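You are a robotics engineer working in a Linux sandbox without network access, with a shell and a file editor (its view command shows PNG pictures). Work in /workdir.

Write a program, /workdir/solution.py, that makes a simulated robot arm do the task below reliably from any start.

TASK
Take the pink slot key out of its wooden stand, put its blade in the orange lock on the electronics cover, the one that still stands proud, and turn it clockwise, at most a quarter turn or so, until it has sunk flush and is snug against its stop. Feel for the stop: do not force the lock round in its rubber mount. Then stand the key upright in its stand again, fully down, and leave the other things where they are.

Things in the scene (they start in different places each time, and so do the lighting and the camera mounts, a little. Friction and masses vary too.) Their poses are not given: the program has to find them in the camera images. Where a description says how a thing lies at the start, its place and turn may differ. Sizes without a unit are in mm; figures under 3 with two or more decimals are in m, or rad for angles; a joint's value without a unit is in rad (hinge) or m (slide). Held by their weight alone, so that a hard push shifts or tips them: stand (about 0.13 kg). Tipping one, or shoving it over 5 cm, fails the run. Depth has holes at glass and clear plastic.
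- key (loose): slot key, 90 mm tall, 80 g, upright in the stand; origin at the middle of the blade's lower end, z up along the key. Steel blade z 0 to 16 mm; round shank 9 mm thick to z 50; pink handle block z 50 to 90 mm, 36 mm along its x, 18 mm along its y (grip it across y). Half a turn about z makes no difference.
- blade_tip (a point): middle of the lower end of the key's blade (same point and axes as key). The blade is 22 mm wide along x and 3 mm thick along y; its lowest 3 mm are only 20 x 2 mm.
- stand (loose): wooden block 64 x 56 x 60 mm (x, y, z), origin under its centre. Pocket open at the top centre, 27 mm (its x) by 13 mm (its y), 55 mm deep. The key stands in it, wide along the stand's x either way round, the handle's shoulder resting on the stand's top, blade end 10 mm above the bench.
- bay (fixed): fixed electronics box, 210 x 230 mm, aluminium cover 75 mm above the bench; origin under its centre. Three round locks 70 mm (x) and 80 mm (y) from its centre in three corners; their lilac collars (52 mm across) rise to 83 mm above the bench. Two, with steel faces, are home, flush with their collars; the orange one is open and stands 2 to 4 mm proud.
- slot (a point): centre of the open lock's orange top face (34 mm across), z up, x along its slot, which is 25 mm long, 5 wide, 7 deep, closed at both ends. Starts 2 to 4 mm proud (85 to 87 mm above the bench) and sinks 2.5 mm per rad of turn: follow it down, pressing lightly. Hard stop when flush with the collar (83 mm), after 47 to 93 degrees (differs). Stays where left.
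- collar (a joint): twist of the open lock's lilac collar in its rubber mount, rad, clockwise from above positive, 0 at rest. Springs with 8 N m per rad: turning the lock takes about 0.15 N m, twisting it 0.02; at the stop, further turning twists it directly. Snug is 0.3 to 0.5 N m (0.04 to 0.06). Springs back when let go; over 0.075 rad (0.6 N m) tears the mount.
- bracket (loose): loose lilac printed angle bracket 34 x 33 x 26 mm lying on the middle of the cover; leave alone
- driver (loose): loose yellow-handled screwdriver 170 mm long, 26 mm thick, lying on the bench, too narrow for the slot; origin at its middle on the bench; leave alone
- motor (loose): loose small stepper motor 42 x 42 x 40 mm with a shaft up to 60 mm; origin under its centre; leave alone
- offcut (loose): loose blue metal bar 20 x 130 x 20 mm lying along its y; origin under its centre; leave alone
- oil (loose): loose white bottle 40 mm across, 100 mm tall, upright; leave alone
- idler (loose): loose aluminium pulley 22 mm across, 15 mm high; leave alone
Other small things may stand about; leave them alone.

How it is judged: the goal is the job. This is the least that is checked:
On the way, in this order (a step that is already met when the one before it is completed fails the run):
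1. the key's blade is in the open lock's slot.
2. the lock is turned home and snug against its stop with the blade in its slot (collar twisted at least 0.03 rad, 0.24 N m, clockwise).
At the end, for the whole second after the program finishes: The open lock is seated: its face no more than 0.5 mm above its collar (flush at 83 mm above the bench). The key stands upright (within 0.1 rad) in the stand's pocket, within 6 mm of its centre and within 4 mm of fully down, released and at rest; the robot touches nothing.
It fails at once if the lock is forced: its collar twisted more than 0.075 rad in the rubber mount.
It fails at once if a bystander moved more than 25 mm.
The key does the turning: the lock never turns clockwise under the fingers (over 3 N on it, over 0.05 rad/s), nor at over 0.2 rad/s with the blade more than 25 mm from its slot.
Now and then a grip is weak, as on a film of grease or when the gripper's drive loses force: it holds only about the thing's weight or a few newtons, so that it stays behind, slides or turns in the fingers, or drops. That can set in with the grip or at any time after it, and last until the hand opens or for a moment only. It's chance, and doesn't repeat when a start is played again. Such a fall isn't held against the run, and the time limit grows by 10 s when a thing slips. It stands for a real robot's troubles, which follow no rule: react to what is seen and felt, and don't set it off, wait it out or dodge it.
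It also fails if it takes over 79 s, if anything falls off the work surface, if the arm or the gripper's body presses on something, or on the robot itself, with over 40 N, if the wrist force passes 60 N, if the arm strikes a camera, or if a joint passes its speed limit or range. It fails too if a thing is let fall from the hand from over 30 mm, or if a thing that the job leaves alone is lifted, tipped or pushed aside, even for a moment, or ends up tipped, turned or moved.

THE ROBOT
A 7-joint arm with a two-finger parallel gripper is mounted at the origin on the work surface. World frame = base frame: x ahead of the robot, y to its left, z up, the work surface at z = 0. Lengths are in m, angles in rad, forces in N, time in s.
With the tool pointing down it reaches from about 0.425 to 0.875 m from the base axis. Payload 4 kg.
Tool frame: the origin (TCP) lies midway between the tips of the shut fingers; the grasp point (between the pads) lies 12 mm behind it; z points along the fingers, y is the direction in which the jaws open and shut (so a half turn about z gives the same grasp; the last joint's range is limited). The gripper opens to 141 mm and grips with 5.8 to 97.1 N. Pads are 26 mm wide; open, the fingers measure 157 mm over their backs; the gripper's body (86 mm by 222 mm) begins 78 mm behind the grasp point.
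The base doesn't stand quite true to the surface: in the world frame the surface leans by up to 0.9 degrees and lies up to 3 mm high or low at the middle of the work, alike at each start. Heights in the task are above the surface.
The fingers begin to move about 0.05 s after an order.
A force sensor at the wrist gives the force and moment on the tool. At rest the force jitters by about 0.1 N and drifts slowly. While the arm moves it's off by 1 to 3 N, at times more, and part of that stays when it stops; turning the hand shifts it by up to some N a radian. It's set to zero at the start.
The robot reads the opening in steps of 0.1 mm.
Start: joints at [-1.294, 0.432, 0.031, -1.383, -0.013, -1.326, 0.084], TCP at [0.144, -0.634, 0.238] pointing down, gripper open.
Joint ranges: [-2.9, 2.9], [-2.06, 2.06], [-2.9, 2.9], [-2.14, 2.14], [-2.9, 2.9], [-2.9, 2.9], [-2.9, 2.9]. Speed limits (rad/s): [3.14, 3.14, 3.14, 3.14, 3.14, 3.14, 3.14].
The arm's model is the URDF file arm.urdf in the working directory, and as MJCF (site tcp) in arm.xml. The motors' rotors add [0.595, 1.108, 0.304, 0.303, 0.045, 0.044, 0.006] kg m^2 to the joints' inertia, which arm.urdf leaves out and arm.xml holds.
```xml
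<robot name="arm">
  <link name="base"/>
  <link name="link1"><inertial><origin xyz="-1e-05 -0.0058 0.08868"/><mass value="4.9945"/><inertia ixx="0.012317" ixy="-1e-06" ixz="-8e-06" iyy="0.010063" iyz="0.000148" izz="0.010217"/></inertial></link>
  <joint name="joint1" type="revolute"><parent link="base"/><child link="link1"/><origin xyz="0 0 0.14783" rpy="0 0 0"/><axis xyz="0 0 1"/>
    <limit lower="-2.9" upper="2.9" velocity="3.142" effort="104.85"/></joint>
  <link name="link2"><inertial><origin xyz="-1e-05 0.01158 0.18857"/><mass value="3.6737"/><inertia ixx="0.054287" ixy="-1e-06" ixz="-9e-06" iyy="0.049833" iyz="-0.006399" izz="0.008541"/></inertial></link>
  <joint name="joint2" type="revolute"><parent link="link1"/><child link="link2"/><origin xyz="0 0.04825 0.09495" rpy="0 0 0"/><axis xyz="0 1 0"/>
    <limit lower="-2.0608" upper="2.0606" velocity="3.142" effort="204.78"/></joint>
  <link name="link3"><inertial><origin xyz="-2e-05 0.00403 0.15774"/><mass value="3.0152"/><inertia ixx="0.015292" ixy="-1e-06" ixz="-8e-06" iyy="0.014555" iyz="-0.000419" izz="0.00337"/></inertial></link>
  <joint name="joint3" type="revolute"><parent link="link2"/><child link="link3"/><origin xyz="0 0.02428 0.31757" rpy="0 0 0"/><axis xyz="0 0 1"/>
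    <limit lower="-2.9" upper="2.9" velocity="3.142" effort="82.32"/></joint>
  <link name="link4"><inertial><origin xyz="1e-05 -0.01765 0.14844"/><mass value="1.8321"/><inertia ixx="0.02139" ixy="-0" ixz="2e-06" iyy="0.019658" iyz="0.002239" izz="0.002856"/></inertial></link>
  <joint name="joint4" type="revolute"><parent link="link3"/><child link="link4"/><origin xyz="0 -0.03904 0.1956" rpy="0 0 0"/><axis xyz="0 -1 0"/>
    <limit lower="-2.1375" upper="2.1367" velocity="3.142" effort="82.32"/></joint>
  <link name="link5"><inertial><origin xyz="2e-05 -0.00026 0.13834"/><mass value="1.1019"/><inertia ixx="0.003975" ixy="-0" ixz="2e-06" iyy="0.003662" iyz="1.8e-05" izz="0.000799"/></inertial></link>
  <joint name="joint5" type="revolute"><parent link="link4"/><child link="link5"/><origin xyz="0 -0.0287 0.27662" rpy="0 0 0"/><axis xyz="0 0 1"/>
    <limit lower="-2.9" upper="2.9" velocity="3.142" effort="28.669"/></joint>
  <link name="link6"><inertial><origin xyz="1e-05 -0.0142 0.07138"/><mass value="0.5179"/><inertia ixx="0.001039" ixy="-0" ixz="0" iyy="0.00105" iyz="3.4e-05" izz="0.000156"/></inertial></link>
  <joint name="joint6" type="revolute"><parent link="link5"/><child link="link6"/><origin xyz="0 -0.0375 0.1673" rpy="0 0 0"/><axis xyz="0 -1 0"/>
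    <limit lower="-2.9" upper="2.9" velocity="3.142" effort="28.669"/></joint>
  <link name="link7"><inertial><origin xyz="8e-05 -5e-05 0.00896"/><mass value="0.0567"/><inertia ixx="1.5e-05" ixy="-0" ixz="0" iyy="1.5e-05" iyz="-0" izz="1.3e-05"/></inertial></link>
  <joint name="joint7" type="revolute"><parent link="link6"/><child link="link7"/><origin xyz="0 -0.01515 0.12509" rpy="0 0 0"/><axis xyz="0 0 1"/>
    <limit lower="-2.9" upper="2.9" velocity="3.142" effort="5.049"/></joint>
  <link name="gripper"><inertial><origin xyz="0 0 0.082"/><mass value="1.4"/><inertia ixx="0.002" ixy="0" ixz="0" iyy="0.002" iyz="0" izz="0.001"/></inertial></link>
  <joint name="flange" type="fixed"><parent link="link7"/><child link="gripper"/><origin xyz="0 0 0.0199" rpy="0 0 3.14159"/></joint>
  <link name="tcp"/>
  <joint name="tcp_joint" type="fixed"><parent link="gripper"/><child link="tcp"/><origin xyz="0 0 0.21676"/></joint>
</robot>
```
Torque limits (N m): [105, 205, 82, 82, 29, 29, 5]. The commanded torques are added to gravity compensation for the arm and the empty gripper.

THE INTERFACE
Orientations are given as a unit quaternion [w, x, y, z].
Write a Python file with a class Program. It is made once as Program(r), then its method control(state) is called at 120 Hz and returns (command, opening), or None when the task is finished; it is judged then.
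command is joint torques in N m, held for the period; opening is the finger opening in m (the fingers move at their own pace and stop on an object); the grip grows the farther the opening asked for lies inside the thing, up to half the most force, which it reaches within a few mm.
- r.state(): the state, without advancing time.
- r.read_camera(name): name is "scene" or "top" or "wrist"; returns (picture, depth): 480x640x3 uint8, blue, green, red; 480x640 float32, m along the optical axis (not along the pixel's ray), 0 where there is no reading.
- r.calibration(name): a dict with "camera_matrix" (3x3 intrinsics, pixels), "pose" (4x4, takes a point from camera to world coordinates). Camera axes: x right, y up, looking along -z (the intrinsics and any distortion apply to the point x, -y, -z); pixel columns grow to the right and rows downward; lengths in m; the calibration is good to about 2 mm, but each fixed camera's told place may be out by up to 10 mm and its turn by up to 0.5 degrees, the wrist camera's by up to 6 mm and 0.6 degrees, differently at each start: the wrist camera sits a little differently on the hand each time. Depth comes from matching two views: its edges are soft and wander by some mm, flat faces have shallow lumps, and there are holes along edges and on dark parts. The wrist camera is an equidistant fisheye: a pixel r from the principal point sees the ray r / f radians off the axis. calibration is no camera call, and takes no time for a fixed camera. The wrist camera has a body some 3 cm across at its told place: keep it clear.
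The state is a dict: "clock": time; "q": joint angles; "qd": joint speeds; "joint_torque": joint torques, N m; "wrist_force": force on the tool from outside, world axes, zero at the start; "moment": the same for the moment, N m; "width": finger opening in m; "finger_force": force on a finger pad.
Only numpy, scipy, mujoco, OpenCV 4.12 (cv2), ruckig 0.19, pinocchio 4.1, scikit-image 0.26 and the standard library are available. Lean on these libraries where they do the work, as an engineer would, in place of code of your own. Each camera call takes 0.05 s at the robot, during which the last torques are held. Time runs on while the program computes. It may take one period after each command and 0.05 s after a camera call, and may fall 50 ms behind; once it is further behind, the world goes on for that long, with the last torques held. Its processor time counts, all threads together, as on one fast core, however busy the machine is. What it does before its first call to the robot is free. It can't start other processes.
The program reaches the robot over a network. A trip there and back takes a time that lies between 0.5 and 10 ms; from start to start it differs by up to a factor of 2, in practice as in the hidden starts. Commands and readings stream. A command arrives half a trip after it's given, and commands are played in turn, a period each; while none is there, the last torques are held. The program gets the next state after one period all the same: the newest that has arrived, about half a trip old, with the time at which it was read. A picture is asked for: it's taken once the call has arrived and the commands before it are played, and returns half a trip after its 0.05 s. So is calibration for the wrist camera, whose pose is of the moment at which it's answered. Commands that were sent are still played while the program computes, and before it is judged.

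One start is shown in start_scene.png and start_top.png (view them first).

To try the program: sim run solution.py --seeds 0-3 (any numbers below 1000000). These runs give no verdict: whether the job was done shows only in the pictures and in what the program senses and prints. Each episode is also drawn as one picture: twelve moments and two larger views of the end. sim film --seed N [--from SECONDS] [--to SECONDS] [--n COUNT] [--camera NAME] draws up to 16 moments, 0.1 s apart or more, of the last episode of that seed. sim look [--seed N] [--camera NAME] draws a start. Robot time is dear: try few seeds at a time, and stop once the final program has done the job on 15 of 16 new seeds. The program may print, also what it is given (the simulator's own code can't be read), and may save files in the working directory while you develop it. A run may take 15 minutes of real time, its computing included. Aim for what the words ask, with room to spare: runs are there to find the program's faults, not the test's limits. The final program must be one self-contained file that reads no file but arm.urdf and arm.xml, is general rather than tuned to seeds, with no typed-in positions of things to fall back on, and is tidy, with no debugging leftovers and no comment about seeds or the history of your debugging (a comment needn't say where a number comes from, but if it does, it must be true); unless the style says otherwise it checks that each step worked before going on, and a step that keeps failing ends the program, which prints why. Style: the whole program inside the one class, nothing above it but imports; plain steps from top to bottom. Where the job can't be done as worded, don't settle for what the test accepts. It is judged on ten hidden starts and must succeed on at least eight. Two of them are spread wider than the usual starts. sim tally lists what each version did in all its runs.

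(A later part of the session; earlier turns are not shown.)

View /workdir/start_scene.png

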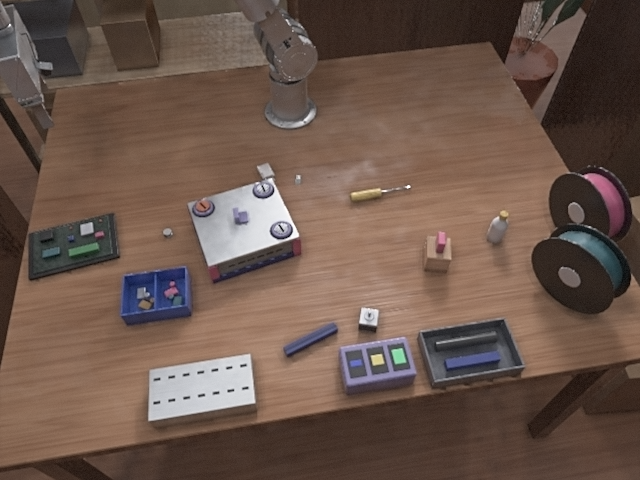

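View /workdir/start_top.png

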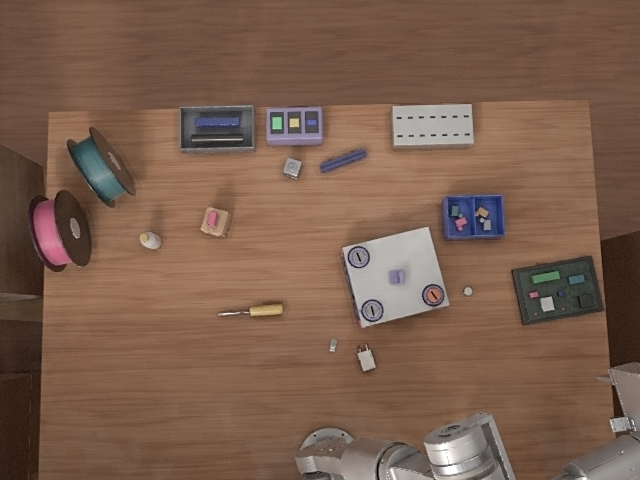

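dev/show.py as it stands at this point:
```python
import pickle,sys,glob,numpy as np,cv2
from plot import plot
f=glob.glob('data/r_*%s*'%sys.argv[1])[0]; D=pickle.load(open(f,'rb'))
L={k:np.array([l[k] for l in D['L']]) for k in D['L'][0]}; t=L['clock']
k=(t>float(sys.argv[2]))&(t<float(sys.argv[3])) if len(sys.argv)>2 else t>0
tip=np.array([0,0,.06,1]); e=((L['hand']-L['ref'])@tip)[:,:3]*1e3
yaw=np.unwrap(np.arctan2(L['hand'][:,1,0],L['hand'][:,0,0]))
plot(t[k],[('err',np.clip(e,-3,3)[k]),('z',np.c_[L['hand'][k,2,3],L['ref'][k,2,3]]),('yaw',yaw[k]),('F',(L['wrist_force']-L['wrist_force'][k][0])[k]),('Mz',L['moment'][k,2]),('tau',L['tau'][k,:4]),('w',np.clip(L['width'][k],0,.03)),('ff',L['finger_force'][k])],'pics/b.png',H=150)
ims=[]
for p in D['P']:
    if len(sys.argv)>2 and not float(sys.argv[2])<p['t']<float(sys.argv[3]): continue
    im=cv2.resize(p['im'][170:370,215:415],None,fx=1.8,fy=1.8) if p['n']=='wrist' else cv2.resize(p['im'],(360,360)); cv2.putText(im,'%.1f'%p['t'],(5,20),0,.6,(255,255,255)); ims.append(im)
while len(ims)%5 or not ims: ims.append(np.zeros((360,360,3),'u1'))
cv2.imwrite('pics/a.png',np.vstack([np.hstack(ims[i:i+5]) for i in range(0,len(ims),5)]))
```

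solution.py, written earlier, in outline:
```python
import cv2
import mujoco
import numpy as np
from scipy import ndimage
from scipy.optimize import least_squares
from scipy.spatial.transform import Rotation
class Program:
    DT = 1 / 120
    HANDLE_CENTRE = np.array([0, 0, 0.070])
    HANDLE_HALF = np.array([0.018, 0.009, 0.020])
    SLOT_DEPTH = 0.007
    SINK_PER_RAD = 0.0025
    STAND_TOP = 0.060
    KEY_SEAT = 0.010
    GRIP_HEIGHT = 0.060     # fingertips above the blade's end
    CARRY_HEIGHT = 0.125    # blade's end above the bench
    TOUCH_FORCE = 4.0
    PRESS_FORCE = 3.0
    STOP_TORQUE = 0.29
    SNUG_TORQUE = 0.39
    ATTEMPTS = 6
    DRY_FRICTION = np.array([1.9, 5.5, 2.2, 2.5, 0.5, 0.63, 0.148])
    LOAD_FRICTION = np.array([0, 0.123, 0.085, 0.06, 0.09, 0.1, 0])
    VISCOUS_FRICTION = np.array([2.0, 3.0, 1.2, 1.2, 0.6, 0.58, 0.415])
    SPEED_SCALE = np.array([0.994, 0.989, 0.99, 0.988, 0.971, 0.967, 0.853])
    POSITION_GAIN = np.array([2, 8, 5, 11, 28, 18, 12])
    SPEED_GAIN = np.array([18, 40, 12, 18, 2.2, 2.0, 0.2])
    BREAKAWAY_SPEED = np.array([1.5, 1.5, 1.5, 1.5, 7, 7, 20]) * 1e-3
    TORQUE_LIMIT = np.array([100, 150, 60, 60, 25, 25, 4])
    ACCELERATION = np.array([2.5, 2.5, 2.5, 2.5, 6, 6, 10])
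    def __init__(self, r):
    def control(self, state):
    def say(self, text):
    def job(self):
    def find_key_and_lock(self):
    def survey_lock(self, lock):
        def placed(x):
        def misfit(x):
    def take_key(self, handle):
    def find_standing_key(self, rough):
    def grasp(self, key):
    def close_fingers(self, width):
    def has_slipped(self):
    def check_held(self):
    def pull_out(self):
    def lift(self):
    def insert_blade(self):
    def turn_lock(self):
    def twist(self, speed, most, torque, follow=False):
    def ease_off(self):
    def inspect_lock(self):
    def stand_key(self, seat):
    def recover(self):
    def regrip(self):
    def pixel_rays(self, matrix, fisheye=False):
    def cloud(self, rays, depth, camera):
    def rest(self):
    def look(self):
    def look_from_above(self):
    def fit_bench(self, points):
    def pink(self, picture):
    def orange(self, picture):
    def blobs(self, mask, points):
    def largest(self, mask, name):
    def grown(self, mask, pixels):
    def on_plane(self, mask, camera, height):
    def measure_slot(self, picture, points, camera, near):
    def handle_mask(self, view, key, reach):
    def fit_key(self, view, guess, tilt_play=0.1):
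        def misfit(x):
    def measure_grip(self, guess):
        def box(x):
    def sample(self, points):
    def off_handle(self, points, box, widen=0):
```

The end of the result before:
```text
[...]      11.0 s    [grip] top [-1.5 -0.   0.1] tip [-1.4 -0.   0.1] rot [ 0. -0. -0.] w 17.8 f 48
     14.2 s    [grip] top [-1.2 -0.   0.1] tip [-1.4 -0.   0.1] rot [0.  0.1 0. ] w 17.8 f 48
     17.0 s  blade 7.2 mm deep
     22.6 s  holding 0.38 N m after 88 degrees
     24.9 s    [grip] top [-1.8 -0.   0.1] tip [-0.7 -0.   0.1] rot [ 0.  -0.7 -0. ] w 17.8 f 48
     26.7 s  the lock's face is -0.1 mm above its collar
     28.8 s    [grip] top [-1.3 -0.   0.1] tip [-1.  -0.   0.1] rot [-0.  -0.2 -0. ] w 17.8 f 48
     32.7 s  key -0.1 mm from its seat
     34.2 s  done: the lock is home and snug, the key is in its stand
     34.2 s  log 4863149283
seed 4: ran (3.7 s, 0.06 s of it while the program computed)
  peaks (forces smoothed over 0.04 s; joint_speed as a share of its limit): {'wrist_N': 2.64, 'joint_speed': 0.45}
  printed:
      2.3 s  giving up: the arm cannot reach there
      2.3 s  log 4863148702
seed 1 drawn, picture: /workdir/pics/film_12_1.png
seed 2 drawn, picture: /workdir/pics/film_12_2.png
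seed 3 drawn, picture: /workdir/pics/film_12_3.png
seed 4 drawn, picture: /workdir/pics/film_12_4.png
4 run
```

```bash
cd /workdir; python dev/show.py 4863148769 14 37; cp pics/b.png pics/c.png; python dev/show.py 4863148769; python - <<'E'
import pickle,numpy as np,glob
for f in sorted(glob.glob('data/r_*')):
    D=pickle.load(open(f,'rb'));print(f,D['slot'][:3,3] if D['slot'] is not None else D['L'][-1]['hand'][:3,3],D['stand'][:3,3] if D['stand'] is not None else '',D['base'][2].round(4),D['mount'][:3,3].round(4))
E
```

View /workdir/pics/a.png

View /workdir/pics/c.png

```text
data/r_4670743147.pkl [ 0.59695168 -0.04078339  0.08471566] [0.41006932 0.2448194  0.00919072] [-5.5e-03  3.0e-04  1.0e+00  2.0e-04] [ 0.0722  0.0014 -0.1933]
data/r_4863148702.pkl [ 0.50037631 -0.02606556  0.20445926]  [0. 0. 1. 0.] [ 0.0692  0.0049 -0.1963]
data/r_4863148769.pkl [ 0.61766632 -0.04702619  0.0825991 ] [0.55346406 0.33748277 0.00985346] [-5.6e-03  2.0e-04  1.0e+00  6.0e-04] [ 0.0737  0.0038 -0.1964]
data/r_4863149283.pkl [ 0.51773065 -0.16844376  0.08262127] [0.60455227 0.14880439 0.00978887] [-5.3e-03  1.0e-04  1.0e+00  2.0e-04] [ 0.069   0.0033 -0.1938]
data/r_4863149571.pkl [0.51764672 0.06797381 0.08285755] [0.47405474 0.16997926 0.01029404] [-5.6e-03  7.0e-04  1.0e+00  8.0e-04] [ 0.0717  0.0078 -0.196 ]
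```

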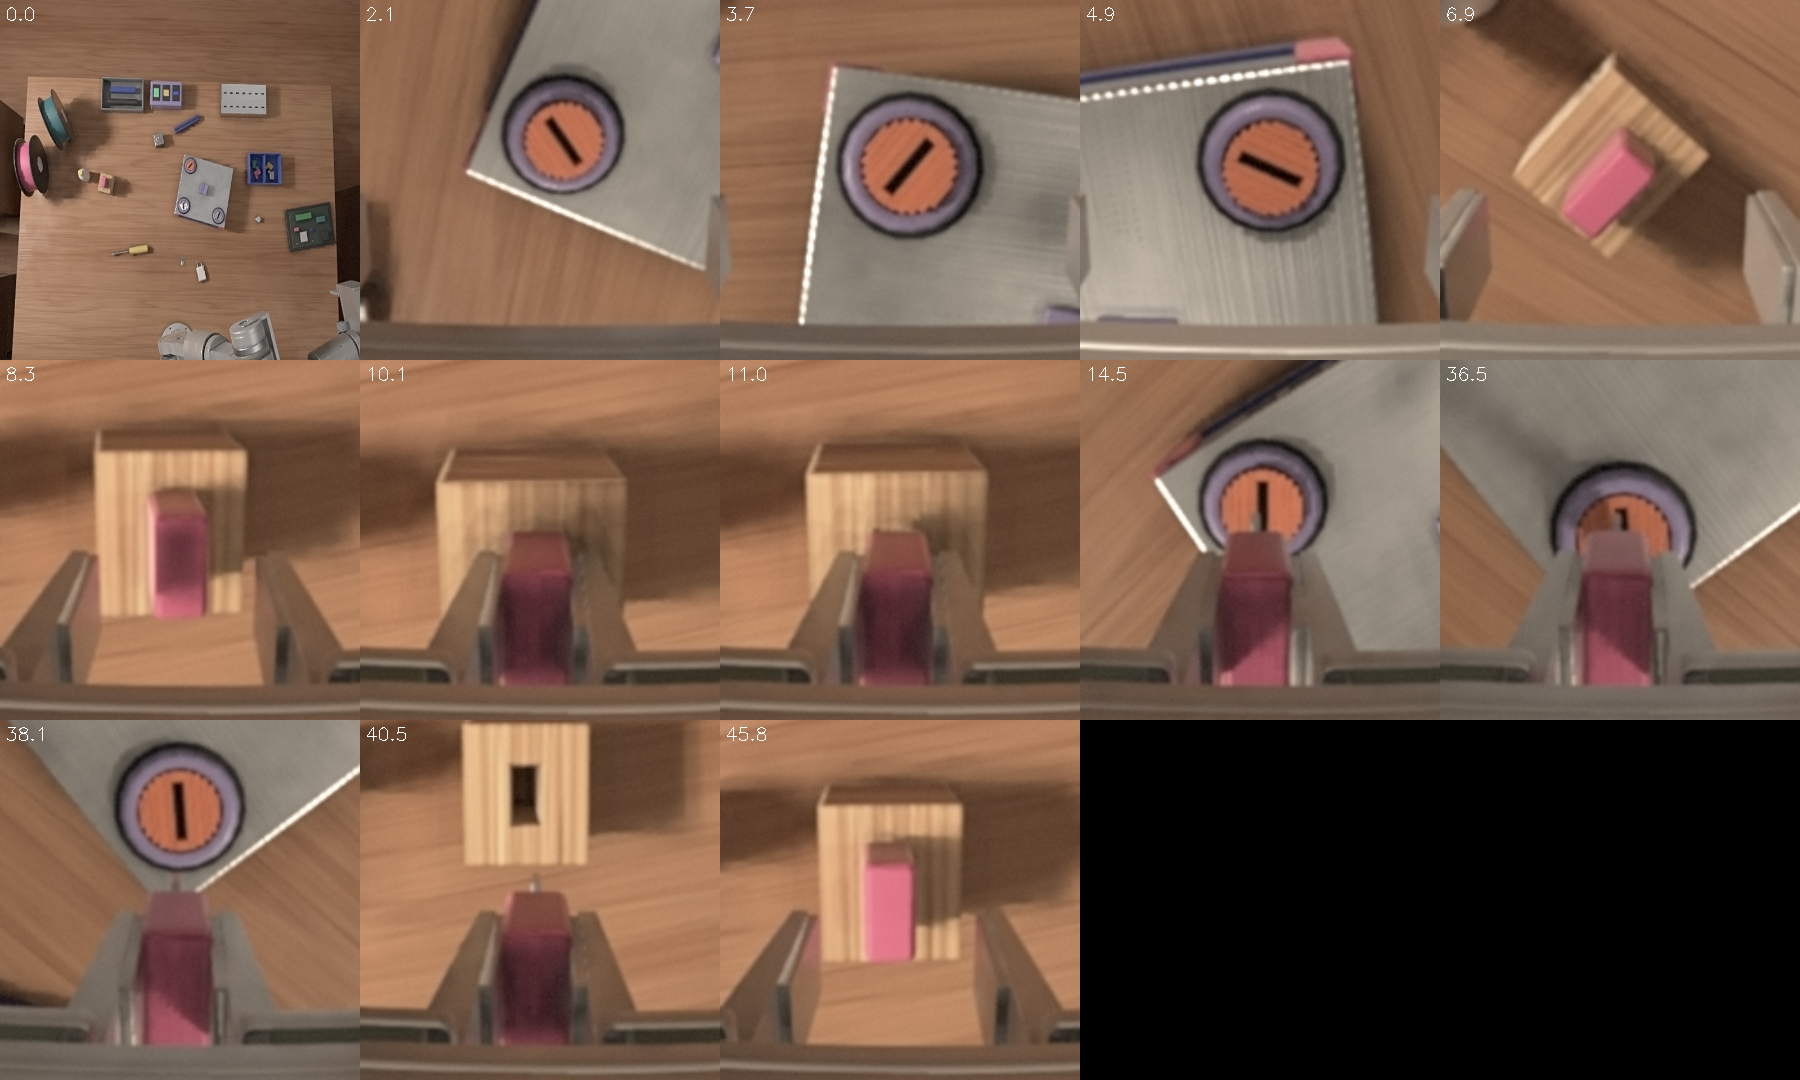

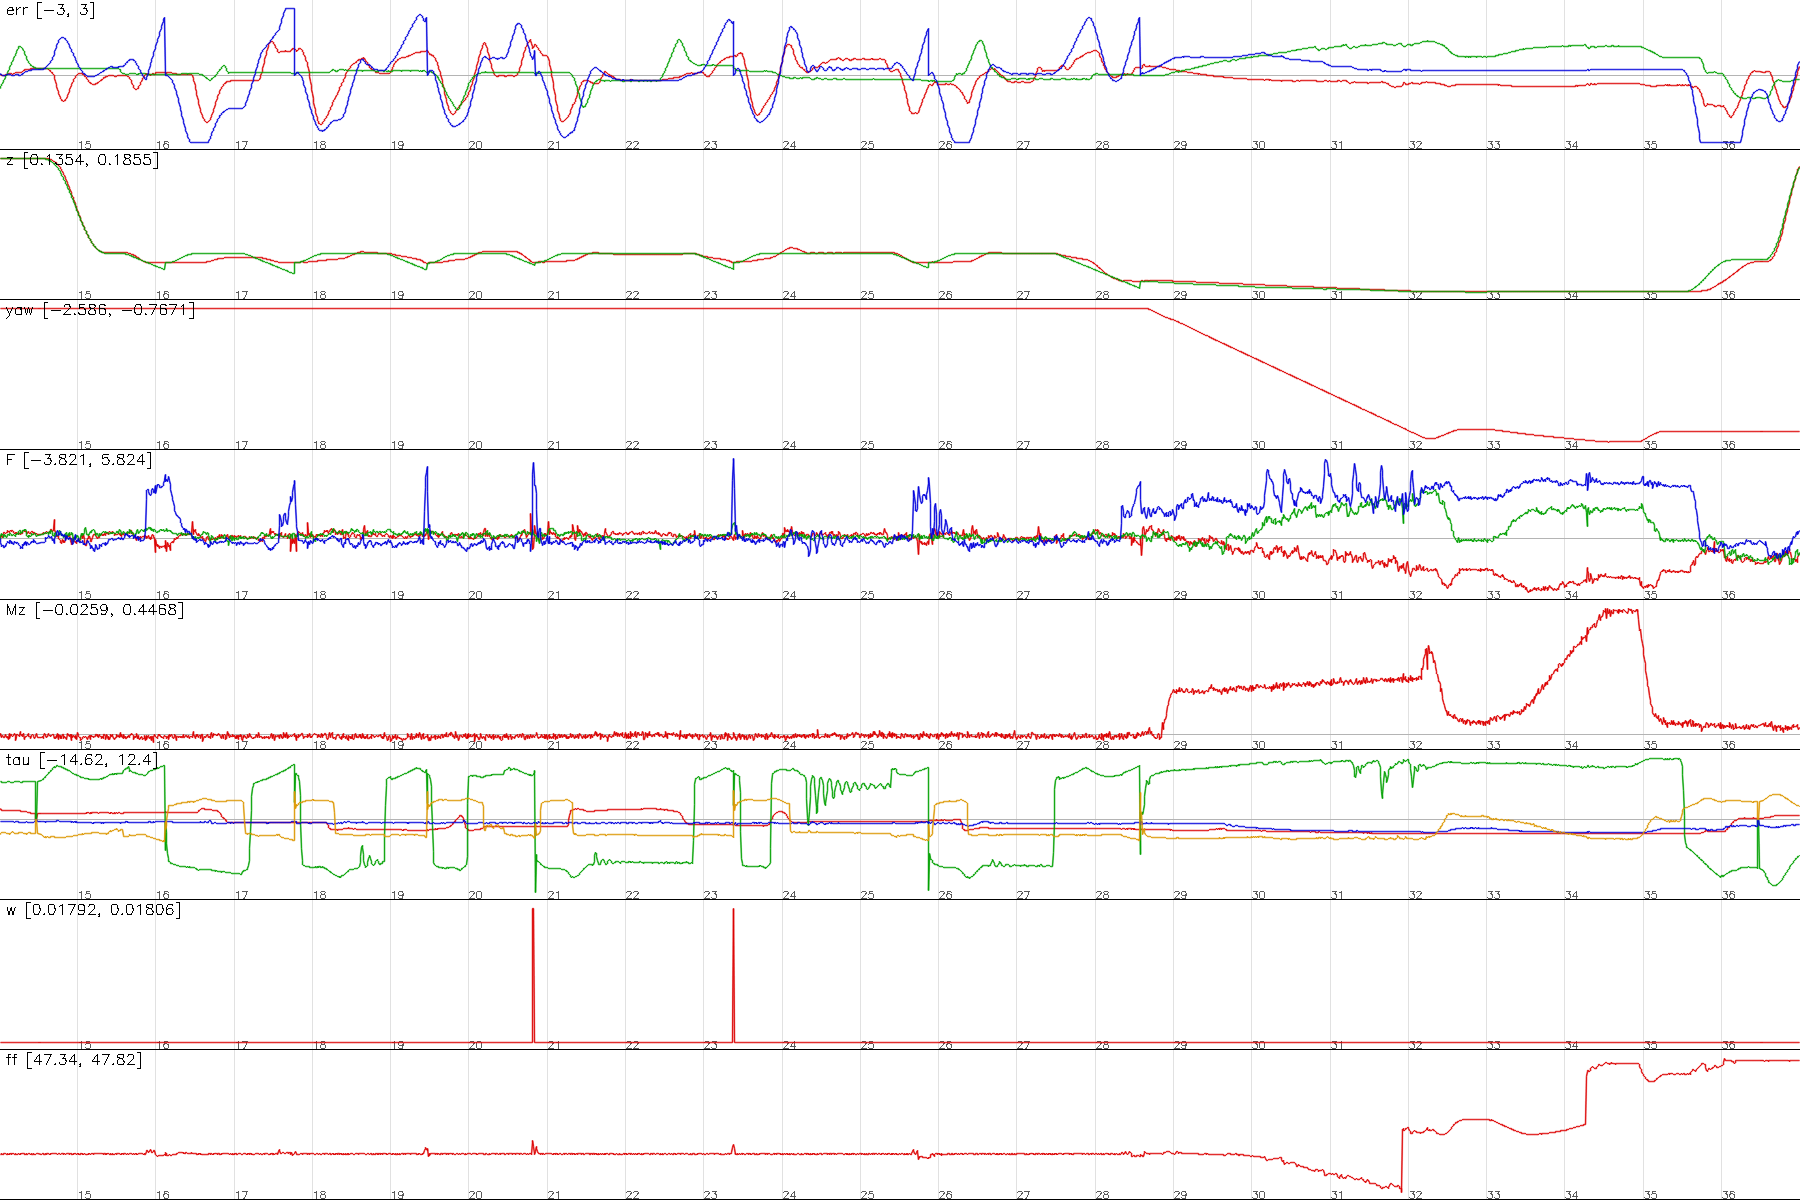

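```bash
cd /workdir; cat > dev/off.py <<'E'
import sys,pickle,glob,numpy as np,cv2
sys.path.insert(0,'/workdir'); from solution import Program
np.set_printoptions(precision=2,suppress=True,linewidth=170)
class R:
    def state(s): return dict(q=np.zeros(7),clock=0)
def load(f):
    D=pickle.load(open(f,'rb')); s=Program(R()); s.rays=D['rays']; s.mount=D['mount']; s.base=D['base']; return D,s
def view(s,p):
    hand=s.base@np.linalg.inv(p['base'])@p['hand']; C=hand@s.mount; return (p['im'],s.cloud(s.rays,p['dp'],C),C),hand
E
cat > dev/v9.py <<'E'
from off import *
rows=[]
for f in sorted(glob.glob('data/r_*')):
    D,s=load(f)
    if D['stand'] is None: continue
    print(f); row=[]
    for p in D['P'][1:]:
        v,h=view(s,p)
        try: sl,pr=s.measure_slot(*v,D['slot'][:3,3]); print('  slot %.1f'%p['t'],(sl[:3,3]-D['slot'][:3,3])*1e3)
        except Exception as e: pass
        if p['grip'] is not None:
            m=s.largest(s.pink(p['im']),'');P=s.on_plane(m,np.linalg.inv(h)@v[2],-.030); k=(np.abs(P[:,0])<.01)
            Q=(v[1][m]-h[:3,3])@h[:3,:3]; kk=(np.abs(Q[:,2]+.03)<.003)&(np.abs(Q[:,1])<.006)&(np.abs(Q[:,0])<.01)
            print('  held %.1f'%p['t'],np.percentile(P[k,1],[1,50,99])*1e3,'slope',np.degrees(np.linalg.lstsq(np.c_[Q[kk,:2],np.ones(kk.sum())],Q[kk,2])[0][:2]))
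            im=cv2.resize(p['im'][230:350,275:355],None,fx=3.5,fy=3.5,interpolation=cv2.INTER_CUBIC)
            for z,x in [(.06,.011),(.01,.018),(-.03,.018),(-.03,-.01)]:
                c=(np.linalg.inv(s.mount)@[x,0,z,1])[:3]; d=np.linalg.norm(s.rays[...,:2]-c[:2]/-c[2],axis=-1); r,cc=np.unravel_index(d.argmin(),d.shape); cv2.circle(im,(int((cc-274.5)*3.5),int((r-229.5)*3.5)),2,(0,255,0),-1)
            row.append(im)
    rows.append(np.hstack(row[-5:]))
cv2.imwrite('pics/a.png',np.vstack(rows))
E
python dev/v9.py
```

View /workdir/pics/a.png

```text
data/r_4670743147.pkl
  slot 3.0 [0.03 0.01 0.3 ]
  slot 4.5 [-0.03 -0.07 -0.14]
  slot 5.7 [-0.01  0.05 -0.13]
  held 10.1 [-9.14  0.13  9.48] slope [-0.1 -0.1]
  held 10.9 [-9.16  0.14  9.43] slope [-0.1  0.5]
  held 14.1 [-9.32 -0.31  8.51] slope [ 0.29 -0.46]
  held 22.4 [-8.62  0.56  9.91] slope [-0.13 -0.38]
  slot 24.3 [ 0.05  0.41 -2.21]
  held 24.3 [-8.66  0.55  9.88] slope [-0.02 -0.5 ]
  held 26.1 [-8.94  0.13  9.41] slope [-0.15  0.36]
data/r_4863148769.pkl
  slot 2.1 [0.03 0.05 3.95]
  slot 3.7 [ 0.   -0.08  3.87]
  slot 4.9 [-0.03  0.03  3.87]
  held 10.1 [-9.29 -0.29  8.26] slope [-0.08  1.02]
  held 11.0 [-9.28 -0.29  8.24] slope [-0.12  1.87]
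  slot 14.5 [ 0.43 -0.57  3.84]
  held 14.5 [-9.8  -0.33  8.31] slope [-0.53  1.12]
  held 36.5 [-8.36  0.19  8.78] slope [0.41 0.83]
  slot 38.1 [-0.02  0.32  0.  ]
  held 38.1 [-8.32  0.19  8.75] slope [-0.02  0.95]
  held 40.5 [-8.93 -0.33  7.84] slope [0.43 1.06]
data/r_4863149283.pkl
  slot 2.0 [ 0.02 -0.02  3.37]
  slot 3.1 [-0.04 -0.01  3.31]
  slot 4.7 [0.02 0.02 3.38]
  held 10.1 [-8.95 -0.63  7.73] slope [ 0.09 -0.42]
  held 11.0 [-8.96 -0.63  8.04] slope [ 0.09 -0.32]
  held 14.2 [-9.56 -0.29  8.62] slope [-0.05 -0.65]
  held 24.9 [-8.88  0.2   9.49] slope [ 0.2  -1.23]
  slot 26.7 [-0.01  0.08  0.  ]
  held 26.7 [-8.89  0.19  9.48] slope [ 0.42 -0.89]
  held 28.8 [-8.83 -0.58  8.05] slope [-0.04 -0.44]
data/r_4863149571.pkl
  slot 2.6 [0.02 0.03 2.63]
  slot 3.8 [-0.01 -0.04  2.81]
  slot 5.1 [-0.01  0.01  2.79]
  slot 6.8 [ 0.23 -0.06  2.63]
  slot 8.4 [0.16 0.04 2.83]
  slot 10.4 [0.13 0.06 2.92]
  held 10.4 [-10.93  -0.77   8.76] slope [-0.52  0.02]
  slot 11.2 [0.1  0.07 2.89]
  held 11.2 [-10.92  -0.88   8.76] slope [ 0.11 -0.29]
  held 14.0 [-9.5  -0.47  8.32] slope [-0.5  -0.79]
  held 22.8 [-10.23  -0.92   7.87] slope [-0.31 -0.64]
  slot 24.6 [ 0.01 -0.03  0.  ]
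  held 24.6 [-10.31  -0.98   7.86] slope [-0.35 -1.52]
  slot 26.0 [0.25 0.23 0.03]
  held 26.0 [-10.93  -0.88   8.5 ] slope [-0.26 -0.8 ]
  slot 31.1 [0.23 0.28 0.22]
```

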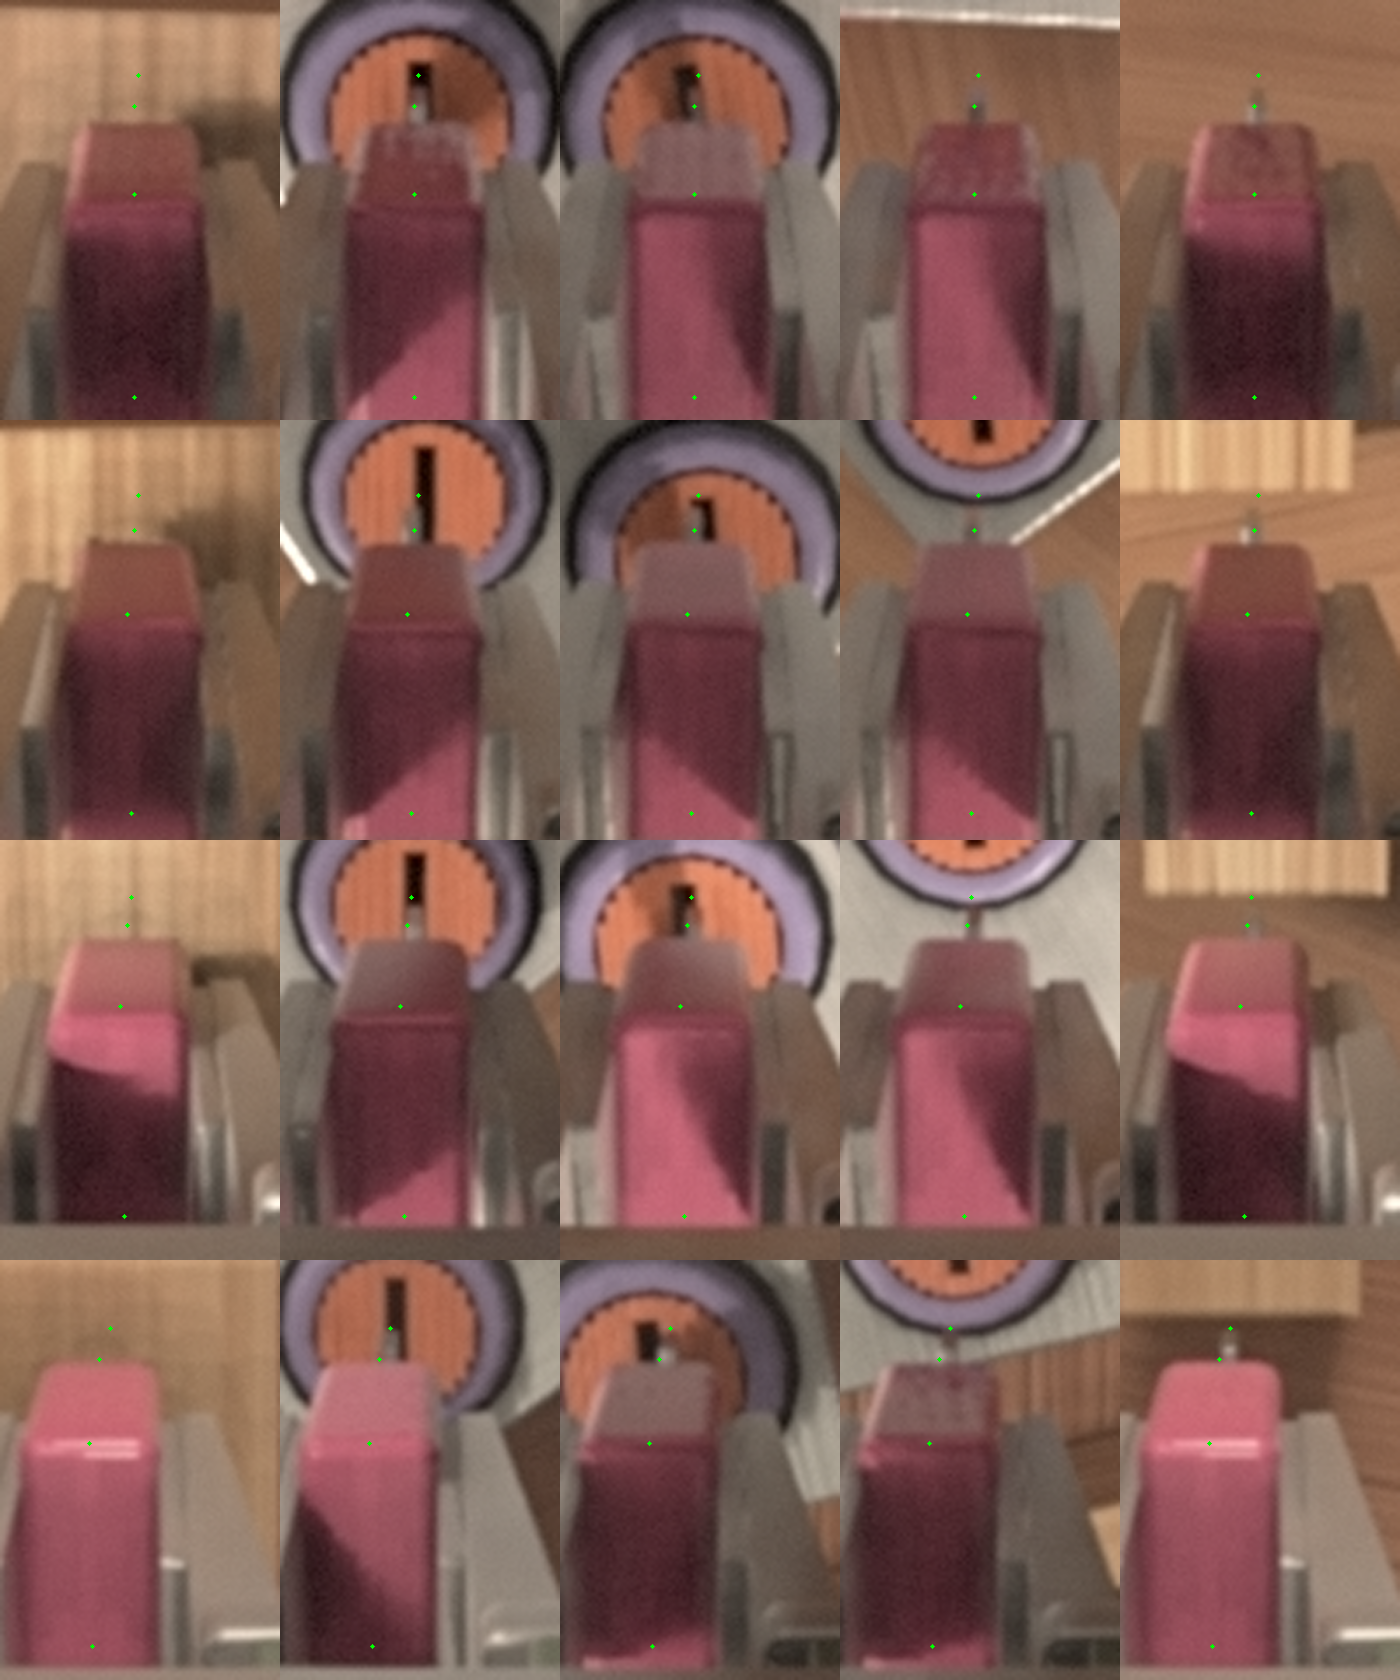

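```bash
cd /workdir; cat > dev/v10.py <<'E'
from off import *
from scipy.signal import savgol_filter
from scipy import ndimage as ni
ims=[]
for f in sorted(glob.glob('data/r_*')):
    D,s=load(f)
    if D['stand'] is None: continue
    L={k:np.array([l[k] for l in D['L']]) for k in D['L'][0]}
    v=L['qd']/s.SPEED_SCALE; a=savgol_filter(v,9,2,deriv=1,delta=1/120,axis=0)
    g=np.array([s.inverse_dynamics(q,0,0) for q in L['q']]); r=np.roll(L['tau'],1,0)-np.array([s.inverse_dynamics(*x) for x in zip(L['q'],v,a)])+g-s.VISCOUS_FRICTION*v
    fr=s.DRY_FRICTION+s.LOAD_FRICTION*np.abs(g)
    print(f,[np.round([np.median((r/fr)[(sg*v[:,j]>.01),j]) for sg in (1,-1)],2).tolist() for j in range(7)])
    yaw=np.unwrap(np.arctan2(L['hand'][:,1,0],L['hand'][:,0,0])); m=L['moment'][:,2]; i=m.argmax(); k=np.arange(i-110,i); k=k[(m[k]>m[i]-.22)&(m[k]<m[i]-.03)]; print('  stiffness',np.polyfit(-yaw[k],m[k],1)[0])
    p=D['P'][-2]; (im,P,C),h=view(s,p); st=D['stand']
    top=s.largest((np.abs(P[...,2]-.06)<.004)&(np.hypot(P[...,0]-st[0,3],P[...,1]-st[1,3])<.07),''); full=ni.binary_fill_holes(top); hole=s.largest(ni.binary_opening(full&~top),'')
    z=np.median(P[top,2])
    for mk in (full,hole):
        X=(s.on_plane(mk,C,z)-st[:3,3])@st[:3,:3]; ev,V=np.linalg.eigh(np.cov(X[:,:2].T)); print('  ',X.mean(0)*1e3,np.sqrt(12*ev)*1e3,np.degrees(np.arctan(V[1,1]/V[0,1])))
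    o=im.copy(); o[full&~s.grown(full,-1)]=(0,255,0); o[hole&~s.grown(hole,-1)]=(255,0,0); r0,c0=np.argwhere(hole).mean(0).astype(int); ims.append(cv2.resize(o[r0-60:r0+60,c0-60:c0+60],None,fx=3.5,fy=3.5))
cv2.imwrite('pics/a.png',np.hstack(ims))
E
python dev/v10.py
```

View /workdir/pics/a.png

```text
data/r_4670743147.pkl [[0.96, -0.98], [0.96, -1.03], [0.91, -1.04], [1.09, -0.96], [1.04, -1.1], [1.0, -0.99], [1.05, -1.01]]
  stiffness 3.2456136700674354
   [-1.29 -0.18 50.43] [52.34 60.76] -3.439304603153667
   [-0.86  0.84 50.43] [14.24 29.29] -2.629727835025573
data/r_4863148769.pkl [[0.98, -1.0], [0.95, -1.04], [0.92, -1.04], [1.1, -0.93], [1.05, -1.14], [1.0, -1.02], [1.3, -1.03]]
  stiffness 3.2257565041255205
   [-0.18 -0.75 49.9 ] [52.06 61.35] -0.6132576545319591
   [ 0.03 -0.29 49.92] [14.63 28.4 ] 0.44475660144594803
data/r_4863149283.pkl [[0.98, -0.96], [0.96, -1.03], [0.91, -1.02], [1.09, -0.94], [1.06, -1.12], [1.0, -1.01], [1.07, -1.01]]
  stiffness 3.2320705824381095
   [-0.46 -0.77 49.99] [53.07 61.7 ] -1.997297440909242
   [-0.22 -0.75 49.99] [15.17 27.6 ] -1.4951583788509881
data/r_4863149571.pkl [[1.01, -0.96], [0.96, -1.02], [1.02, -1.0], [1.09, -0.96], [1.07, -1.1], [1.0, -0.99], [1.07, -1.03]]
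  stiffness 3.3553936447960395
   [ 1.02  0.05 49.66] [52.98 61.59] -4.318098188502778
   [ 1.22 -0.49 49.67] [15.02 26.92] 1.3470310350808685
```

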